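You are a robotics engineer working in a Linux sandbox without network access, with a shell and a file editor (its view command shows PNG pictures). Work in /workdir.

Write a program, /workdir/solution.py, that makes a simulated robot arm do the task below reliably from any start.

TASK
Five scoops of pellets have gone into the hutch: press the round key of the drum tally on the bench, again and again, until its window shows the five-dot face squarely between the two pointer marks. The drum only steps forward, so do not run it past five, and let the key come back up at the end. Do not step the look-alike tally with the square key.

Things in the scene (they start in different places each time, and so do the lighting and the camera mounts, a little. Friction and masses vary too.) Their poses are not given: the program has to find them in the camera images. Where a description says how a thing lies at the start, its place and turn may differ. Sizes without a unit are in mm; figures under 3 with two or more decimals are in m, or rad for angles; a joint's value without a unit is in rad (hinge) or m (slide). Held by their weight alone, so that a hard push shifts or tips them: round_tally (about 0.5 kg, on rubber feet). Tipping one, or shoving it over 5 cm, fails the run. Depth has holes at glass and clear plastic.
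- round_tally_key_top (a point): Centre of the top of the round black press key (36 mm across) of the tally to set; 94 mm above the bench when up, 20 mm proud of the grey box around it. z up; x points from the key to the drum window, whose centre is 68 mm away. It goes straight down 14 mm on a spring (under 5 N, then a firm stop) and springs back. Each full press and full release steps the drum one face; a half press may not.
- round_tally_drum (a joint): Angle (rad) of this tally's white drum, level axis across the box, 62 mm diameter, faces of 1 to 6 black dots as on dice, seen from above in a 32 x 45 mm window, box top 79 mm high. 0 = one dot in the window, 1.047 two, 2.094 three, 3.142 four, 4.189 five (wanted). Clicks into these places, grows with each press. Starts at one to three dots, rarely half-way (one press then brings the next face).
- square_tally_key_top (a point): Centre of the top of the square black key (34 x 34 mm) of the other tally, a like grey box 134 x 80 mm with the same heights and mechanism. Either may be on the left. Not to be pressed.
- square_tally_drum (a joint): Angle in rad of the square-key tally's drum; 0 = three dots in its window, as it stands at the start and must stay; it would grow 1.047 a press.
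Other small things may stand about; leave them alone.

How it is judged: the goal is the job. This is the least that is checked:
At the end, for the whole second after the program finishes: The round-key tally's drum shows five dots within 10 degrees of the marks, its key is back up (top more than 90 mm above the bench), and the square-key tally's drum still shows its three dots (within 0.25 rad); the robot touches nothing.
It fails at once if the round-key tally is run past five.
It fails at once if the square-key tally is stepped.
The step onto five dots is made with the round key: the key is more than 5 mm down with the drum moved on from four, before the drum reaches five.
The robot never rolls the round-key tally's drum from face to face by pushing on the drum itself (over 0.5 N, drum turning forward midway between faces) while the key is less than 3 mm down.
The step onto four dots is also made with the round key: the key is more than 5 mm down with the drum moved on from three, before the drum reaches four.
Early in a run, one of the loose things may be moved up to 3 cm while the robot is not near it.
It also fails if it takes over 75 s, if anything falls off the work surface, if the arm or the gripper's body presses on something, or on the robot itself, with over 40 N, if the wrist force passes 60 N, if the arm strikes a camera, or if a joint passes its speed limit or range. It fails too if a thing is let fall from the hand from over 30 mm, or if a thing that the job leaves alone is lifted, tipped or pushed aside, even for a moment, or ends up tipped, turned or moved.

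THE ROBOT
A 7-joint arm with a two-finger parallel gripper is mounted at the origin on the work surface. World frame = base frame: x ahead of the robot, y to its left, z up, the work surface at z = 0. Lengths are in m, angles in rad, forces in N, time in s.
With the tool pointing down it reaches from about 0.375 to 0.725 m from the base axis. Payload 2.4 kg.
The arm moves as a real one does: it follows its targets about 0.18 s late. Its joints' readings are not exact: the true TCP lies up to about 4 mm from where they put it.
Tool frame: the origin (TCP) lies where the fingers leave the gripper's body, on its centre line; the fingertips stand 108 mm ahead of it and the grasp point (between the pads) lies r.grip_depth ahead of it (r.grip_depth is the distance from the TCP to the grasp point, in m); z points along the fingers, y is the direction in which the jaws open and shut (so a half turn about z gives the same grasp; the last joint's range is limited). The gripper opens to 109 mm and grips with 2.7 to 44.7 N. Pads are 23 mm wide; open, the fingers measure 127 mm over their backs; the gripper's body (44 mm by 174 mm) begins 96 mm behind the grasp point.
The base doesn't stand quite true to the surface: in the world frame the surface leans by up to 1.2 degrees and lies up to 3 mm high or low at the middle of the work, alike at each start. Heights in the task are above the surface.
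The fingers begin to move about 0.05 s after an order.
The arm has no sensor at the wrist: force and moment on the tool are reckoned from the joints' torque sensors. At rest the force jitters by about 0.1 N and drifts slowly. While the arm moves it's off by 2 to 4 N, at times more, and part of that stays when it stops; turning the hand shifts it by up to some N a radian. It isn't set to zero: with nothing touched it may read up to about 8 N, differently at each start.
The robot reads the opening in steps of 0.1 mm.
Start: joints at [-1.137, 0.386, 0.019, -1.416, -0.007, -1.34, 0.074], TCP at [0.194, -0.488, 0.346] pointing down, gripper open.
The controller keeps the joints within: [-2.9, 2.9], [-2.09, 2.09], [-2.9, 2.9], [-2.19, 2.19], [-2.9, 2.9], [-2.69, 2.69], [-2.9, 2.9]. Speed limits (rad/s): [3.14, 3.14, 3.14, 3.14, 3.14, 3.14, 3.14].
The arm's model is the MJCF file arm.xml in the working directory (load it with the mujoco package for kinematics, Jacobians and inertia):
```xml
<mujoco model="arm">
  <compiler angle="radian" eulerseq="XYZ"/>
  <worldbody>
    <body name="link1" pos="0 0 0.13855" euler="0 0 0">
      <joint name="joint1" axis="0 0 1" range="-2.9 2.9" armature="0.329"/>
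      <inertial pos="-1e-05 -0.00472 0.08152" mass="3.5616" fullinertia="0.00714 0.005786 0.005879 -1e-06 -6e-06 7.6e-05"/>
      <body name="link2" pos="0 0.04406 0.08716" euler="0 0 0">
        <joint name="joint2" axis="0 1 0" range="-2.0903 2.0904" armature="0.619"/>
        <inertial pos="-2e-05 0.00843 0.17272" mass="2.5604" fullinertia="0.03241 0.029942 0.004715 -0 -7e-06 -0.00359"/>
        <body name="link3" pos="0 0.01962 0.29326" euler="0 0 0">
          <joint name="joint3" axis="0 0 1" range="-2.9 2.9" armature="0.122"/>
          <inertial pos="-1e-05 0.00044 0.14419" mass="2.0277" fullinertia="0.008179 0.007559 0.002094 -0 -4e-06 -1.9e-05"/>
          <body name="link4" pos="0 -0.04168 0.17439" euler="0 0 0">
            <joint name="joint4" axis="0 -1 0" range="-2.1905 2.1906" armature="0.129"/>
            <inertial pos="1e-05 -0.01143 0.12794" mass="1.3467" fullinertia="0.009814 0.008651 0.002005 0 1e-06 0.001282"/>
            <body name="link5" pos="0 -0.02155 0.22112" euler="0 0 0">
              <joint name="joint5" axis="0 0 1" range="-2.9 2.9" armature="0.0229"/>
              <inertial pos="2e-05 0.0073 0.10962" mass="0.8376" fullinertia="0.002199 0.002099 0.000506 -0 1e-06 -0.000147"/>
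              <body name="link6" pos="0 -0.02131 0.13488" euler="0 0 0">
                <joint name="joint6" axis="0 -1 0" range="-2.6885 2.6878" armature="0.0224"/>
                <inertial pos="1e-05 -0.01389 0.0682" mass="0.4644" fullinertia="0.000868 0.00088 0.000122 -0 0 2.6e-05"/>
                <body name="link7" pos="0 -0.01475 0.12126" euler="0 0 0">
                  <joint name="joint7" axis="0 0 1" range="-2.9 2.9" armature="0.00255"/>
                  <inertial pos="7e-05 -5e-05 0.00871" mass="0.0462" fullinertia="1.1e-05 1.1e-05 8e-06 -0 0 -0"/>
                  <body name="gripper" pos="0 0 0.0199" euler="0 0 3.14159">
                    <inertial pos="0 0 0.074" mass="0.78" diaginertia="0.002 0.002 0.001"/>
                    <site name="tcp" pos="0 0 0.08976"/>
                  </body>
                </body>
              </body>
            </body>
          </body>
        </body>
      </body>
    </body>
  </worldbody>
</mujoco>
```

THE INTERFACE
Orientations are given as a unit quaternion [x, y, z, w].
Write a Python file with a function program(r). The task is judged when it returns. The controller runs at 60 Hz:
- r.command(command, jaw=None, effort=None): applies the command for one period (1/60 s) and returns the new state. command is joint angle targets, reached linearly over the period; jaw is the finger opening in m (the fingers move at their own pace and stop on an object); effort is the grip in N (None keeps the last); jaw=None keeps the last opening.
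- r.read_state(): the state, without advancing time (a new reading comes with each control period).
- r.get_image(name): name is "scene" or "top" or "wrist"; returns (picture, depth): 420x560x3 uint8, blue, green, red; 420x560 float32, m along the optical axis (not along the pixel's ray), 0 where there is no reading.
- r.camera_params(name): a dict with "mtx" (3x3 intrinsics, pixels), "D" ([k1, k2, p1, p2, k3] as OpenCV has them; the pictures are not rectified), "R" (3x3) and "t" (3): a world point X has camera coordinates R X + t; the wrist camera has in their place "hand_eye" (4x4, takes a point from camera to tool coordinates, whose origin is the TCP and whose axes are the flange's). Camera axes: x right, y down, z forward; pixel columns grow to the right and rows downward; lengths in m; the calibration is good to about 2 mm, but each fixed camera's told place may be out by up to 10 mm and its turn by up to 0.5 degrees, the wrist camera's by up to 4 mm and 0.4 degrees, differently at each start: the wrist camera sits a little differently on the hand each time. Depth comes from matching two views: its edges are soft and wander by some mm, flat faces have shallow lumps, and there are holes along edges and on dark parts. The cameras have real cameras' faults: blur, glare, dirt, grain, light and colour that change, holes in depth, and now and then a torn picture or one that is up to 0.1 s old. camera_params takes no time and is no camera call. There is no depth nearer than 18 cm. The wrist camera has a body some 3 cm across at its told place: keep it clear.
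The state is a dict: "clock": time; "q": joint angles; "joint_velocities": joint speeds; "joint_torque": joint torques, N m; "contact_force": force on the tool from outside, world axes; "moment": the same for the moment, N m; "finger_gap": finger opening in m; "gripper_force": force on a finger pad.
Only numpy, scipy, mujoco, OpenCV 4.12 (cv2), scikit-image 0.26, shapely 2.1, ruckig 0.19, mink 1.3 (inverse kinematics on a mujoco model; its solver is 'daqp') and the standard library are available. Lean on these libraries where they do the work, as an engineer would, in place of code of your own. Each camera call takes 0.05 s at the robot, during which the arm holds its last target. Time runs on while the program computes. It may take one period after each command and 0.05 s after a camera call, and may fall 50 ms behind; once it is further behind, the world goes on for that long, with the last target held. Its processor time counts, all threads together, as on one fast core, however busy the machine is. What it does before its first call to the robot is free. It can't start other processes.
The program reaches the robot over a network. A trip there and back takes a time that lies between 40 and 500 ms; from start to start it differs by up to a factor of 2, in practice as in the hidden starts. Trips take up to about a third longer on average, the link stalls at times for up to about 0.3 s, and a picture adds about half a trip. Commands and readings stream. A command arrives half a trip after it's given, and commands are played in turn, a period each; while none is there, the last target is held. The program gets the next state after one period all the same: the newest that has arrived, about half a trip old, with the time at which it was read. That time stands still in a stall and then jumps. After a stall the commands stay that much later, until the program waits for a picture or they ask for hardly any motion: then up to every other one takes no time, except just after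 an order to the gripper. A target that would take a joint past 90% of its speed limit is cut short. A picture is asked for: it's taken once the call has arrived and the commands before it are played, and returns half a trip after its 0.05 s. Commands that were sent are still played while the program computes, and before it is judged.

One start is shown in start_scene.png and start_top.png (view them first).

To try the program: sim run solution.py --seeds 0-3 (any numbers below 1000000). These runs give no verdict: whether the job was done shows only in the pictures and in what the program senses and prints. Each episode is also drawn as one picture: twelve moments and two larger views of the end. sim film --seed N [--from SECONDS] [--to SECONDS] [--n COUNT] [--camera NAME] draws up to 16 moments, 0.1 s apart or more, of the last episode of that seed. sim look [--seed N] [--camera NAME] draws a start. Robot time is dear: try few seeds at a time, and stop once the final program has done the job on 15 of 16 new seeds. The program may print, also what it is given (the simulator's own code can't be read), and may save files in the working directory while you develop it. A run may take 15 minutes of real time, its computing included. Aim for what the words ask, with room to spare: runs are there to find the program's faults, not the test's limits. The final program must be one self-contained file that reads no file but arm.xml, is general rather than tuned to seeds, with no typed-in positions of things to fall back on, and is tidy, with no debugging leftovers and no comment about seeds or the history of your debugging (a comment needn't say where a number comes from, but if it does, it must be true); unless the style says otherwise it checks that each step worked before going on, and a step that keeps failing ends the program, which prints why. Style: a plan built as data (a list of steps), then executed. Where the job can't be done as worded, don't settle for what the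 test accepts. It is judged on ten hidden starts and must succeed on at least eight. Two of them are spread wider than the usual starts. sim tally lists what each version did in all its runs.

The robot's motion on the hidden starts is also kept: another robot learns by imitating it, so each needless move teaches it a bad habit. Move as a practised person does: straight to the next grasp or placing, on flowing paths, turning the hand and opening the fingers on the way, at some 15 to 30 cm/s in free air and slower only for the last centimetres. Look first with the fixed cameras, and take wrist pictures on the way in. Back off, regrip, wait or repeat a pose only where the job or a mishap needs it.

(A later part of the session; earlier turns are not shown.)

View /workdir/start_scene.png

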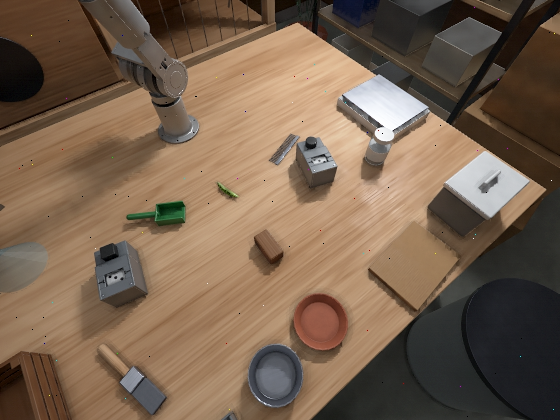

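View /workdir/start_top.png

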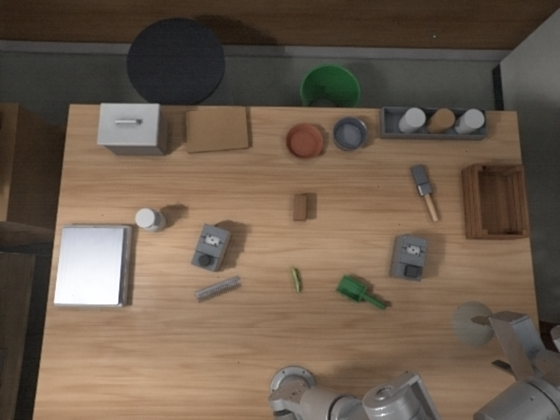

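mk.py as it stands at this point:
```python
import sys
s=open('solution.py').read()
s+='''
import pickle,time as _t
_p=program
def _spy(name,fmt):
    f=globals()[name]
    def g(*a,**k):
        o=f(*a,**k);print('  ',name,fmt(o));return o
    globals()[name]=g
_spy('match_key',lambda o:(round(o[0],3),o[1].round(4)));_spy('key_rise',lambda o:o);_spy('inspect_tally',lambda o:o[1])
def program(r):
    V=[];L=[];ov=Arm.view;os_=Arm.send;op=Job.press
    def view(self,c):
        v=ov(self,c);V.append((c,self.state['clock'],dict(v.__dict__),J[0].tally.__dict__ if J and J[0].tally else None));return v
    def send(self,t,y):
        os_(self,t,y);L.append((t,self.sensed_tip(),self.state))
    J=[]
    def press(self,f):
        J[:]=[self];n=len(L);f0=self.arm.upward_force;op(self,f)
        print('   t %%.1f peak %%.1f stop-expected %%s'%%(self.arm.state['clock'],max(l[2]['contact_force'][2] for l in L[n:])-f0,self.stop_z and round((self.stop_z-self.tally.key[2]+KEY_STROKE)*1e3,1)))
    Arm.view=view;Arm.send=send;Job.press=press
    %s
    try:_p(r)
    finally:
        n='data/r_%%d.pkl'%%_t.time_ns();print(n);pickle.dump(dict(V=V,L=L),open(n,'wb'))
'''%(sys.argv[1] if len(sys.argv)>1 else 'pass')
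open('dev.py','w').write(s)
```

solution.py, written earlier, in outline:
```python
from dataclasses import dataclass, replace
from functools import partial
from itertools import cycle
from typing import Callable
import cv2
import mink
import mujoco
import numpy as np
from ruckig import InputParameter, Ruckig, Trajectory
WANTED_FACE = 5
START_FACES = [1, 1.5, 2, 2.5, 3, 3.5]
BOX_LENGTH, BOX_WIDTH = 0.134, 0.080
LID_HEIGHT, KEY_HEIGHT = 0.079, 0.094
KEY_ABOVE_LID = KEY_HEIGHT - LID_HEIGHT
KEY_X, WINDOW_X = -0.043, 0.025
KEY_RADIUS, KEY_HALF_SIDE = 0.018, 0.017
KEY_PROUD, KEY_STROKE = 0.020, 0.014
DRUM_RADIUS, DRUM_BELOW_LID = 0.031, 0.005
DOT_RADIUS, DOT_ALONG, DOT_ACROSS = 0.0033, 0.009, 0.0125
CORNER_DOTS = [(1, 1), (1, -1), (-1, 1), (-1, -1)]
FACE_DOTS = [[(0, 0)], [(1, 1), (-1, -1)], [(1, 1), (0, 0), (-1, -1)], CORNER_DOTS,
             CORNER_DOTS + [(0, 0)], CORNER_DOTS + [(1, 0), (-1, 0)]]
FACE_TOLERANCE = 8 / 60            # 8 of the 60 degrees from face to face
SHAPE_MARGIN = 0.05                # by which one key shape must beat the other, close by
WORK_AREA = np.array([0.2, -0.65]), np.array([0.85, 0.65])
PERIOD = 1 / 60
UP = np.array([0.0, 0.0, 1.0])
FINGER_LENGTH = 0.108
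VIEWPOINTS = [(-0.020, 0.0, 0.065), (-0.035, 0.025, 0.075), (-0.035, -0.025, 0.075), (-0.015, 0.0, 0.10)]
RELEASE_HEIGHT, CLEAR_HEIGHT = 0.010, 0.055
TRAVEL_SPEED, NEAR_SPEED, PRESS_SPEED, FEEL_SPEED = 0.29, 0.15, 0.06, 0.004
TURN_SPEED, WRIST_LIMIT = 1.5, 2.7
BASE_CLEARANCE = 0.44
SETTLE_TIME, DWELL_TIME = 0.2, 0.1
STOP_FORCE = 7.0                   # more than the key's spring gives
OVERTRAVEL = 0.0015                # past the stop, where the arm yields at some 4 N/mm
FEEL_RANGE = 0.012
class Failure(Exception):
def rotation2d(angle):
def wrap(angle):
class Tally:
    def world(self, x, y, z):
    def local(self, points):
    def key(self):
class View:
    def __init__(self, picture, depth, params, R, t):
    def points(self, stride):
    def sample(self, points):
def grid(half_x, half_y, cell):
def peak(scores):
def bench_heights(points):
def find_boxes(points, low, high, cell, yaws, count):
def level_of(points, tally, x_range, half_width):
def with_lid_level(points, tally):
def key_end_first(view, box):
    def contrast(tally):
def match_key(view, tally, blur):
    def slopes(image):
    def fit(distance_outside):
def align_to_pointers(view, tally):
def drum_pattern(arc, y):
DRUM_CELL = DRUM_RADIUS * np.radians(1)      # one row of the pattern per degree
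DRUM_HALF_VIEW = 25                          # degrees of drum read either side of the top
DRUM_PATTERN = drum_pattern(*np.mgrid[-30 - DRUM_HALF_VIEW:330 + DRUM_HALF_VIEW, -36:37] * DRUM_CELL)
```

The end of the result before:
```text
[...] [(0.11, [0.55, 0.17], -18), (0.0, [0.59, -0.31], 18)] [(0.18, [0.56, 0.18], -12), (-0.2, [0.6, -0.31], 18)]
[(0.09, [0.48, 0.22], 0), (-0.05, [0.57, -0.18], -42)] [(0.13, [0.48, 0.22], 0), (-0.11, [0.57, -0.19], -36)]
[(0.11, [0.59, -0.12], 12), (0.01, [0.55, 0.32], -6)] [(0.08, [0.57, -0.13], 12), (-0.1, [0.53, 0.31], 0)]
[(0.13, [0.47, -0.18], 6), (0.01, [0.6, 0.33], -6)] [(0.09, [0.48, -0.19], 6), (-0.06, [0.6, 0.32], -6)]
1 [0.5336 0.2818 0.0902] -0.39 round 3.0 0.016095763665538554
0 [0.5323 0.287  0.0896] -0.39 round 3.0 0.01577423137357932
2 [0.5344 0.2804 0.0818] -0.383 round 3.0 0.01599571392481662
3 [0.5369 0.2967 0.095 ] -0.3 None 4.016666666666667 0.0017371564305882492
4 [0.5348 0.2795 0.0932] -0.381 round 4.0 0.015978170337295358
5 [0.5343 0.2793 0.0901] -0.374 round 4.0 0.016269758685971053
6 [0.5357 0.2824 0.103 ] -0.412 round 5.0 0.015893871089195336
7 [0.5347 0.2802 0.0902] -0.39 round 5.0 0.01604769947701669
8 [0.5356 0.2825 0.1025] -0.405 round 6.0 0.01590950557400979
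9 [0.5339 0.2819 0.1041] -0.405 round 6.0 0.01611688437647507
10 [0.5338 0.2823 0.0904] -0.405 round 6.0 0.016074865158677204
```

```bash
cd /workdir; python mk.py; sim run dev.py --seeds 0-3
```

```text
seed 0: ran (11.81 s, 0.14 s of it while the program computed)
  peaks (forces smoothed over 0.04 s; joint_speed as a share of its limit): {'wrist_N': 15.2, 'joint_speed': 0.23}
  printed:
       match_key (-0.081, array([ 0.534 , -0.138 ,  0.0932]))
       match_key (0.04, array([0.5339, 0.3004, 0.0933]))
       match_key (0.153, array([0.5336, 0.2811, 0.0897]))
       inspect_tally round
    the drum shows 3.00
    the drum shows 4.02
       t 8.2 peak 15.0 stop-expected -0.6
    the drum shows 5.00
       t 10.3 peak 6.1 stop-expected -0.6
       key_rise 0.016093614892894084
    done: five dots between the pointers, key up
    data/r_1799214758080388784.pkl
seed 1: ran (18.32 s, 0.1 s of it while the program computed)
  peaks (forces smoothed over 0.04 s; joint_speed as a share of its limit): {'wrist_N': 23.05, 'joint_speed': 0.15}
  printed:
       match_key (-0.08, array([0.584 , 0.218 , 0.0787]))
       match_key (0.057, array([ 0.5865, -0.2152,  0.0782]))
       match_key (-0.024, array([ 0.6117, -0.2378,  0.0869]))
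       inspect_tally None
       match_key (0.018, array([ 0.6132, -0.2355,  0.0888]))
       inspect_tally None
       match_key (-0.006, array([ 0.6126, -0.2358,  0.0878]))
       inspect_tally None
       match_key (0.03, array([ 0.6129, -0.2382,  0.0887]))
       inspect_tally None
       match_key (0.081, array([ 0.6137, -0.2363,  0.0852]))
       inspect_tally round
    the drum shows 1.00
    the drum shows 1.95
       t 11.6 peak 21.7 stop-expected 4.0
    the drum shows 2.98
       t 13.3 peak 8.2 stop-expected 4.0
    the drum shows 3.98
       t 14.9 peak 6.4 stop-expected 4.0
    the drum shows 4.98
       t 16.8 peak 7.2 stop-expected 4.0
       key_rise 0.01608012248341259
    done: five dots between the pointers, key up
    data/r_1799214767632898060.pkl
seed 2: ran (12.81 s, 0.23 s of it while the program computed)
  peaks (forces smoothed over 0.04 s; joint_speed as a share of its limit): {'wrist_N': 16.08, 'joint_speed': 0.2}
  printed:
       match_key (-0.069, array([ 0.4967, -0.2365,  0.0962]))
       match_key (0.11, array([0.5546, 0.1712, 0.096 ]))
       match_key (0.141, array([0.5635, 0.1769, 0.0885]))
       inspect_tally round
    the drum shows 2.00
    the drum shows 3.00
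       t 7.5 peak 14.6 stop-expected 0.6
    the drum shows 4.00
       t 9.3 peak 8.3 stop-expected 0.6
    the drum shows 5.00
       t 11.3 peak 7.8 stop-expected 0.6
       key_rise 0.015926037931892498
    done: five dots between the pointers, key up
    data/r_1799214759206814266.pkl
seed 3: ran (16.04 s, 0.32 s of it while the program computed)
  peaks (forces smoothed over 0.04 s; joint_speed as a share of its limit): {'wrist_N': 12.82, 'joint_speed': 0.17}
  printed:
       match_key (-0.051, array([0.4514, 0.1943, 0.0937]))
       match_key (0.019, array([ 0.5672, -0.3461,  0.0978]))
       match_key (0.034, array([ 0.5878, -0.3521,  0.0918]))
       inspect_tally None
       match_key (0.047, array([ 0.5885, -0.3497,  0.0924]))
       inspect_tally None
       match_key (0.059, array([ 0.5893, -0.35  ,  0.0921]))
       inspect_tally round
    the drum shows 1.00
    the drum shows 2.00
       t 9.2 peak 12.2 stop-expected -2.1
    the drum shows 3.00
       t 10.9 peak 6.0 stop-expected -2.1
    the drum shows 4.00
       t 12.7 peak 5.4 stop-expected -2.1
    the drum shows 5.00
       t 14.6 peak 7.5 stop-expected -2.1
       key_rise 0.015765671372084455
    done: five dots between the pointers, key up
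    data/r_1799214764500409083.pkl
seed 0 drawn, picture: /workdir/pics/film_19_0.png
seed 1 drawn, picture: /workdir/pics/film_19_1.png
seed 2 drawn, picture: /workdir/pics/film_19_2.png
seed 3 drawn, picture: /workdir/pics/film_19_3.png
4 run
```

```bash
cd /workdir; cat > v3.py <<'E'
import pickle,glob,sys
from solution import *
O=[];P=[]
for f in sorted(glob.glob('data/r_*')):
    d=pickle.load(open(f,'rb'));T=Tally(**d['V'][-1][3])
    for c,t,vd,tl in d['V']:
        if c!='wrist' or tl: continue
        v=View.__new__(View);v.__dict__=vd
        x,y=-grid(.036,.036,.0003);o=v.sample(T.world(KEY_X+x,y,.015))
        pts=v.points(1);l=T.local(pts)-[KEY_X,0];k=np.all(abs(l)<.036,1);im=np.zeros((73,73),'u1');i=((.036-l[k])/.001).astype(int);im[i[:,0],i[:,1]]=np.clip((pts[k,2]-T.lid_z+.015)*7000,1,255)
        O.append(np.vstack([o/np.percentile(o,98)*255,cv2.resize(im,o.shape,interpolation=0)]));P.append(v.grey)
while len(O)%5:O.append(O[0]*0)
cv2.imwrite('o.png',np.vstack([np.hstack(O[i:i+5]) for i in range(0,len(O),5)]).clip(0,255).astype('u1'))
E
python v3.py
```

View /workdir/o.png

View /workdir/pics/film_19_1.png

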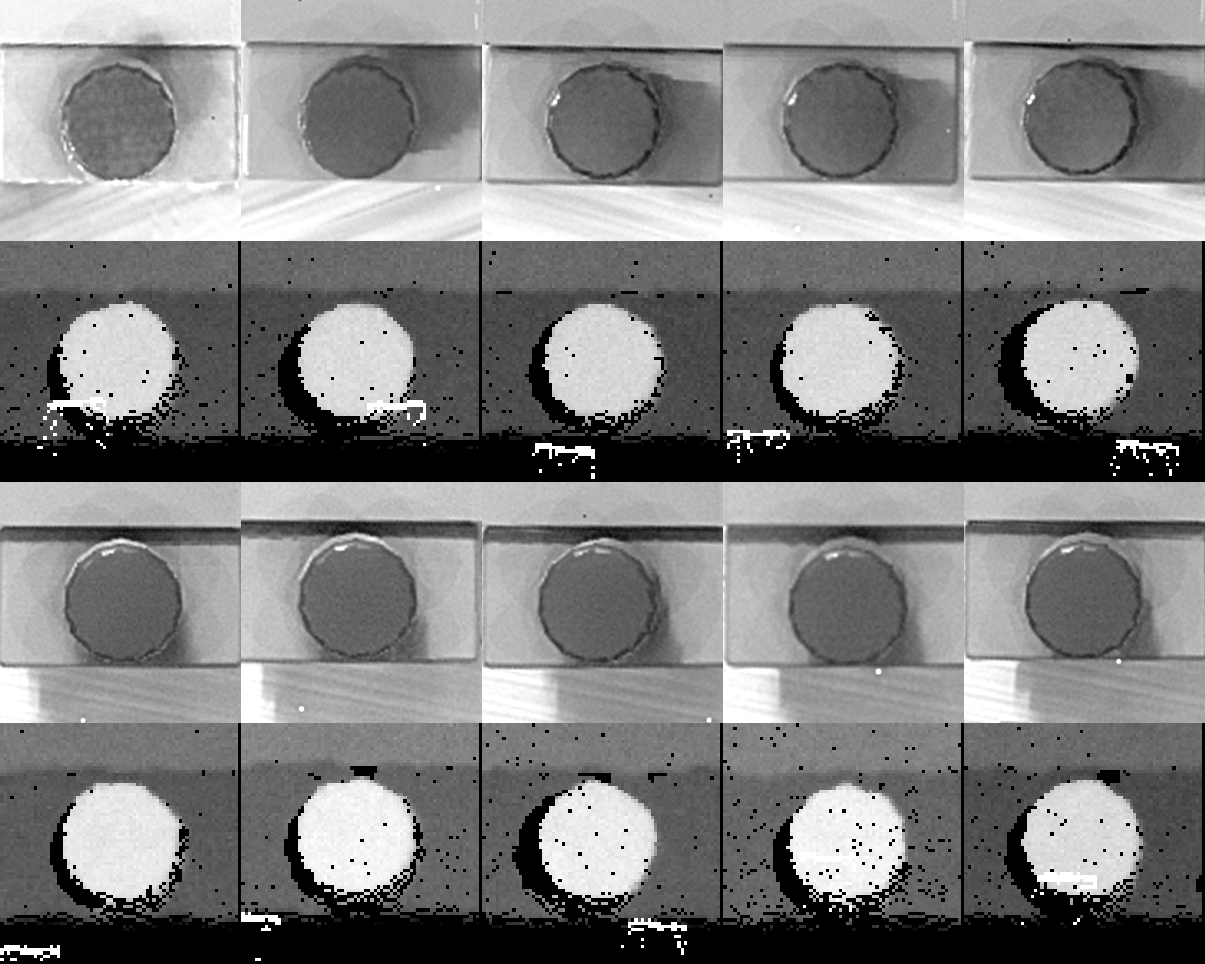

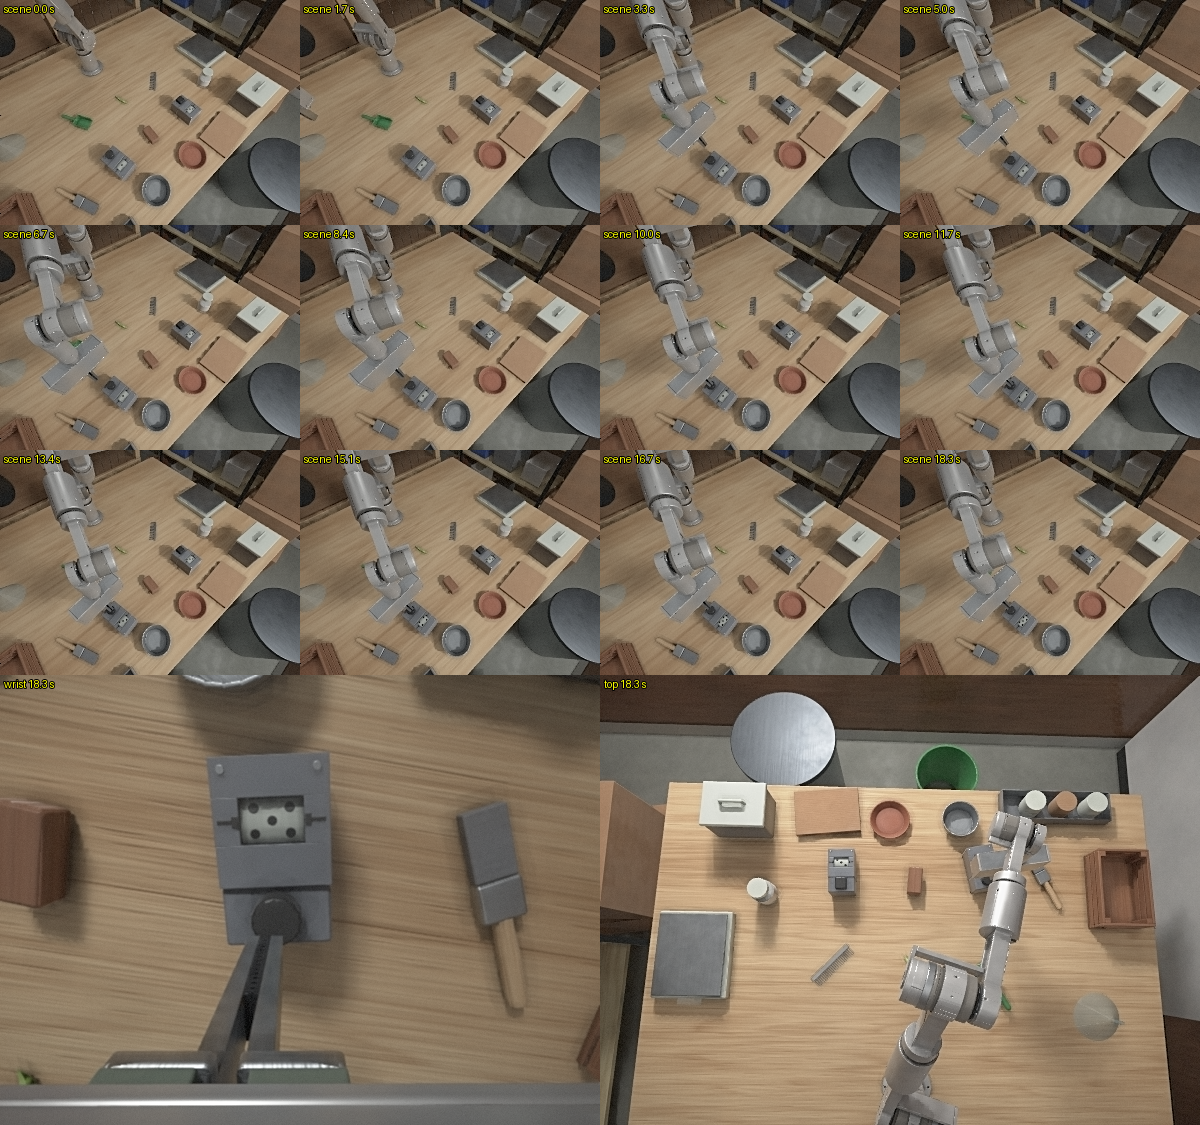

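```bash
cd /workdir; cat > sq.py <<'E'
exec(open('solution.py').read())
import pickle,time as _t
def program(r):
    j=Job(r);j.survey();V=[]
    for name,t in(('sq',j.candidates[1]),('ro',j.candidates[0])):
        j.viewpoints=cycle(VIEWPOINTS)
        for i in range(2 if name=='sq' else 1):
            t2,sh=j.look_at(t);V.append((name,j.view.__dict__,t.__dict__));t=t2;print(name,sh)
    pickle.dump(V,open('data/s_%d.pkl'%_t.time_ns(),'wb'))
E
sim run sq.py --seeds 4-7 | grep -v drawn
cat > v4.py <<'E'
import pickle,glob,sys
from solution import *
def mv(vd):
    v=View.__new__(View);v.__dict__=vd;return v
def prep(v,g):
    p=v.points(2);b=find_boxes(p,g.centre-.15,g.centre+.15,.002,g.yaw+np.radians(np.arange(-24,25,3)),1)[0]
    return v,align_to_pointers(v,with_lid_level(p,key_end_first(v,b)))
W={'ro':[],'sq':[]};TP=[]
for f in sorted(glob.glob('data/r_*')):
    d=pickle.load(open(f,'rb'));T=Tally(**d['V'][-1][3])
    W['ro']+=[prep(mv(vd),T) for c,t,vd,tl in d['V'] if c=='wrist' and not tl]
for f in sorted(glob.glob('data/s_*')):
    for n,vd,g in pickle.load(open(f,'rb')):W[n].append(prep(mv(vd),Tally(**g)))
for f in sorted(glob.glob('data/g_*')):
    d=pickle.load(open(f,'rb'));p=d['top_p'];v=View(*d['top'],p,p['R'],p['t'])
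    B=[key_end_first(v,b) for b in find_boxes(v.points(1),*WORK_AREA,.004,np.radians(np.arange(-90,90,6)),2)]
    TP.append((v,sorted(B,key=lambda b:-match_key(v,b,.002)[0])))
def mk(view,tally,g0,xmax,blur):
    cell,search=.001,.007
    def field(im,g0):
        gx,gy=np.gradient(cv2.GaussianBlur(im.astype('f4'),(0,0),1.))
        return np.dstack([gx*gx-gy*gy,2*gx*gy])/(gx*gx+gy*gy+g0**2)[...,None]
    x,y=grid(.027+search,.027+search,cell)
    seen=field(np.log(view.sample(tally.world(KEY_X+x,y,KEY_ABOVE_LID))),g0)
    x,y=grid(.027,.027,cell);o=[]
    for dist in(np.hypot(x,y)-KEY_RADIUS,np.maximum(abs(x),abs(y))-KEY_HALF_SIDE):
        w=np.exp(-.5*(dist/blur)**2)*(x<xmax)
        o.append(cv2.matchTemplate(seen,(field(dist/cell,1e-3)*(w/w.sum())[...,None]).astype('f4'),cv2.TM_CCORR).max())
    return o
for g0 in(.01,.02,.04):
 for xmax in(.012,.03):
  for blur in(.001,.002):
    r=np.array([mk(*a,g0,xmax,blur) for a in W['ro']]);s=np.array([mk(*a,g0,xmax,blur) for a in W['sq']])
    t=np.array([[np.subtract(*mk(v,b,g0,xmax,blur)) for b in B] for v,B in TP]);df=t[:,0]-t[:,1]
    print(g0,xmax,blur,'wrist round %.2f..%.2f (fit>%.2f) square %.2f..%.2f | top diff min %.2f z %.1f'%((r@[1,-1]).min(),(r@[1,-1]).max(),r[:,0].min(),(s@[1,-1]).min(),(s@[1,-1]).max(),df.min(),df.mean()/df.std()))
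x,y=-grid(.036,.036,.0003)
O=[v.sample(T.world(KEY_X+x,y,.015)) for v,T in W['sq']]
cv2.imwrite('o.png',np.vstack([np.hstack(O[:4]),np.hstack(O[4:8])]).clip(0,255).astype('u1'))
E
python v4.py
```

View /workdir/o.png

```text
seed 4: ran (9.11 s, 0.31 s of it while the program computed)
  peaks (forces smoothed over 0.04 s; joint_speed as a share of its limit): {'wrist_N': 1.32, 'joint_speed': 0.26}
  printed:
    sq square
    sq square
    ro round
seed 5: ran (10.16 s, 0.33 s of it while the program computed)
  peaks (forces smoothed over 0.04 s; joint_speed as a share of its limit): {'wrist_N': 1.1, 'joint_speed': 0.21}
  printed:
    sq square
    sq square
    ro None
seed 6: ran (9.73 s, 0.3 s of it while the program computed)
  peaks (forces smoothed over 0.04 s; joint_speed as a share of its limit): {'wrist_N': 1.26, 'joint_speed': 0.34}
  printed:
    sq square
    sq square
    ro None
seed 7: ran (11.25 s, 0.31 s of it while the program computed)
  peaks (forces smoothed over 0.04 s; joint_speed as a share of its limit): {'wrist_N': 1.4, 'joint_speed': 0.19}
  printed:
    sq square
    sq square
    ro round
4 run
0.01 0.012 0.001 wrist round 0.01..0.20 (fit>0.29) square -0.29..-0.08 | top diff min 0.18 z 3.9
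0.01 0.012 0.002 wrist round 0.03..0.19 (fit>0.21) square -0.22..-0.10 | top diff min 0.15 z 3.6
0.01 0.03 0.001 wrist round 0.08..0.30 (fit>0.36) square -0.24..-0.01 | top diff min 0.08 z 2.4
0.01 0.03 0.002 wrist round 0.04..0.26 (fit>0.31) square -0.17..-0.01 | top diff min 0.12 z 3.0
0.02 0.012 0.001 wrist round 0.01..0.21 (fit>0.24) square -0.33..-0.09 | top diff min 0.18 z 3.6
0.02 0.012 0.002 wrist round 0.02..0.19 (fit>0.18) square -0.22..-0.10 | top diff min 0.13 z 3.2
0.02 0.03 0.001 wrist round 0.07..0.30 (fit>0.35) square -0.29..-0.04 | top diff min 0.10 z 2.4
0.02 0.03 0.002 wrist round 0.04..0.25 (fit>0.29) square -0.17..-0.02 | top diff min 0.14 z 2.9
0.04 0.012 0.001 wrist round 0.01..0.24 (fit>0.17) square -0.33..-0.11 | top diff min 0.10 z 2.8
0.04 0.012 0.002 wrist round 0.01..0.19 (fit>0.13) square -0.20..-0.10 | top diff min 0.08 z 2.6
0.04 0.03 0.001 wrist round 0.06..0.30 (fit>0.30) square -0.29..-0.06 | top diff min 0.08 z 2.1
0.04 0.03 0.002 wrist round 0.03..0.24 (fit>0.24) square -0.17..-0.03 | top diff min 0.09 z 2.4
```

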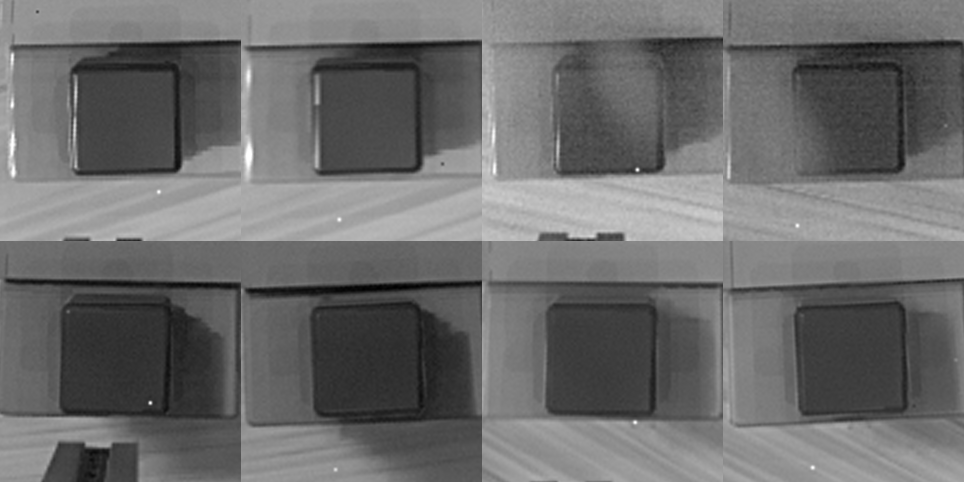

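```bash
cd /workdir; python - <<'E'
s=open('v4.py').read();s=s[:s.index('def mk(')]+'''
def mk(view,tally,cell,g0,xmax,pw,search):
    def field(im,g0):
        gx,gy=np.gradient(cv2.GaussianBlur(im.astype('f4'),(0,0),1.))
        return np.dstack([gx*gx-gy*gy,2*gx*gy])/(gx*gx+gy*gy+g0**2)[...,None]
    x,y=grid(.022+search,.022+search,cell)
    seen=field(np.log(view.sample(tally.world(KEY_X+x,y,KEY_ABOVE_LID))),g0)
    x,y=grid(.022,.022,cell);o=[]
    for dist in(np.hypot(x,y)-KEY_RADIUS+.0005,np.maximum(abs(x),abs(y))-KEY_HALF_SIDE+.0005):
        w=np.exp(-.5*(dist/.001)**2)*(x<xmax)*abs(np.sin(2*np.arctan2(y,x)))**pw
        o.append(cv2.matchTemplate(seen,(field(dist/cell,1e-3)*(w/w.sum())[...,None]).astype('f4'),cv2.TM_CCORR).max())
    return o
for cell in(.0005,.001):
 for g0 in(.005,.01,.02):
  for xmax in(.012,.03):
   for pw in(0,2):
    A=(cell,g0,xmax,pw,.006)
    r=np.array([mk(*a,*A) for a in W['ro']]);s=np.array([mk(*a,*A) for a in W['sq']])
    t=np.array([[np.subtract(*mk(v,b,*A)) for b in B] for v,B in TP]);df=t[:,0]-t[:,1]
    print(A,'wrist round %.2f..%.2f (fit>%.2f) square %.2f..%.2f (fit<%.2f) | top diff min %.2f z %.1f'%((r@[1,-1]).min(),(r@[1,-1]).max(),r[:,0].min(),(s@[1,-1]).min(),(s@[1,-1]).max(),s[:,0].max(),df.min(),df.mean()/df.std()))
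'''
open('v5.py','w').write(s)
E
python v5.py
```

```text
(0.0005, 0.005, 0.012, 0, 0.006) wrist round -0.01..0.16 (fit>0.27) square -0.33..-0.19 (fit<0.52) | top diff min 0.19 z 4.1
(0.0005, 0.005, 0.012, 2, 0.006) wrist round 0.00..0.27 (fit>0.28) square -0.46..-0.24 (fit<0.39) | top diff min 0.26 z 4.4
(0.0005, 0.005, 0.03, 0, 0.006) wrist round 0.12..0.25 (fit>0.33) square -0.28..-0.13 (fit<0.52) | top diff min 0.10 z 2.5
(0.0005, 0.005, 0.03, 2, 0.006) wrist round 0.19..0.30 (fit>0.37) square -0.38..-0.17 (fit<0.36) | top diff min 0.26 z 3.7
(0.0005, 0.01, 0.012, 0, 0.006) wrist round 0.00..0.17 (fit>0.26) square -0.33..-0.18 (fit<0.50) | top diff min 0.18 z 4.3
(0.0005, 0.01, 0.012, 2, 0.006) wrist round 0.02..0.29 (fit>0.28) square -0.46..-0.24 (fit<0.38) | top diff min 0.27 z 4.8
(0.0005, 0.01, 0.03, 0, 0.006) wrist round 0.12..0.25 (fit>0.33) square -0.28..-0.14 (fit<0.50) | top diff min 0.10 z 2.3
(0.0005, 0.01, 0.03, 2, 0.006) wrist round 0.20..0.30 (fit>0.36) square -0.39..-0.18 (fit<0.35) | top diff min 0.23 z 3.2
(0.0005, 0.02, 0.012, 0, 0.006) wrist round 0.02..0.18 (fit>0.24) square -0.33..-0.18 (fit<0.45) | top diff min 0.13 z 3.4
(0.0005, 0.02, 0.012, 2, 0.006) wrist round 0.04..0.31 (fit>0.26) square -0.45..-0.23 (fit<0.35) | top diff min 0.20 z 4.6
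(0.0005, 0.02, 0.03, 0, 0.006) wrist round 0.12..0.25 (fit>0.31) square -0.29..-0.15 (fit<0.47) | top diff min 0.08 z 2.0
(0.0005, 0.02, 0.03, 2, 0.006) wrist round 0.19..0.35 (fit>0.34) square -0.39..-0.17 (fit<0.33) | top diff min 0.16 z 2.6
(0.001, 0.005, 0.012, 0, 0.006) wrist round 0.02..0.22 (fit>0.31) square -0.28..-0.12 (fit<0.65) | top diff min 0.17 z 3.5
(0.001, 0.005, 0.012, 2, 0.006) wrist round -0.10..0.26 (fit>0.37) square -0.38..-0.16 (fit<0.53) | top diff min 0.24 z 3.3
(0.001, 0.005, 0.03, 0, 0.006) wrist round 0.10..0.31 (fit>0.34) square -0.23..-0.04 (fit<0.63) | top diff min 0.03 z 2.1
(0.001, 0.005, 0.03, 2, 0.006) wrist round 0.11..0.39 (fit>0.38) square -0.34..-0.08 (fit<0.47) | top diff min 0.20 z 2.8
(0.001, 0.01, 0.012, 0, 0.006) wrist round 0.02..0.21 (fit>0.29) square -0.32..-0.13 (fit<0.64) | top diff min 0.17 z 3.9
(0.001, 0.01, 0.012, 2, 0.006) wrist round -0.09..0.28 (fit>0.35) square -0.44..-0.15 (fit<0.53) | top diff min 0.25 z 3.5
(0.001, 0.01, 0.03, 0, 0.006) wrist round 0.10..0.31 (fit>0.34) square -0.28..-0.04 (fit<0.62) | top diff min 0.05 z 2.1
(0.001, 0.01, 0.03, 2, 0.006) wrist round 0.11..0.40 (fit>0.37) square -0.38..-0.07 (fit<0.46) | top diff min 0.21 z 2.7
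(0.001, 0.02, 0.012, 0, 0.006) wrist round 0.01..0.23 (fit>0.26) square -0.33..-0.14 (fit<0.60) | top diff min 0.16 z 3.8
(0.001, 0.02, 0.012, 2, 0.006) wrist round -0.09..0.30 (fit>0.32) square -0.45..-0.15 (fit<0.50) | top diff min 0.26 z 4.1
(0.001, 0.02, 0.03, 0, 0.006) wrist round 0.10..0.32 (fit>0.32) square -0.30..-0.05 (fit<0.59) | top diff min 0.08 z 2.1
(0.001, 0.02, 0.03, 2, 0.006) wrist round 0.11..0.41 (fit>0.36) square -0.41..-0.09 (fit<0.43) | top diff min 0.18 z 2.6
```

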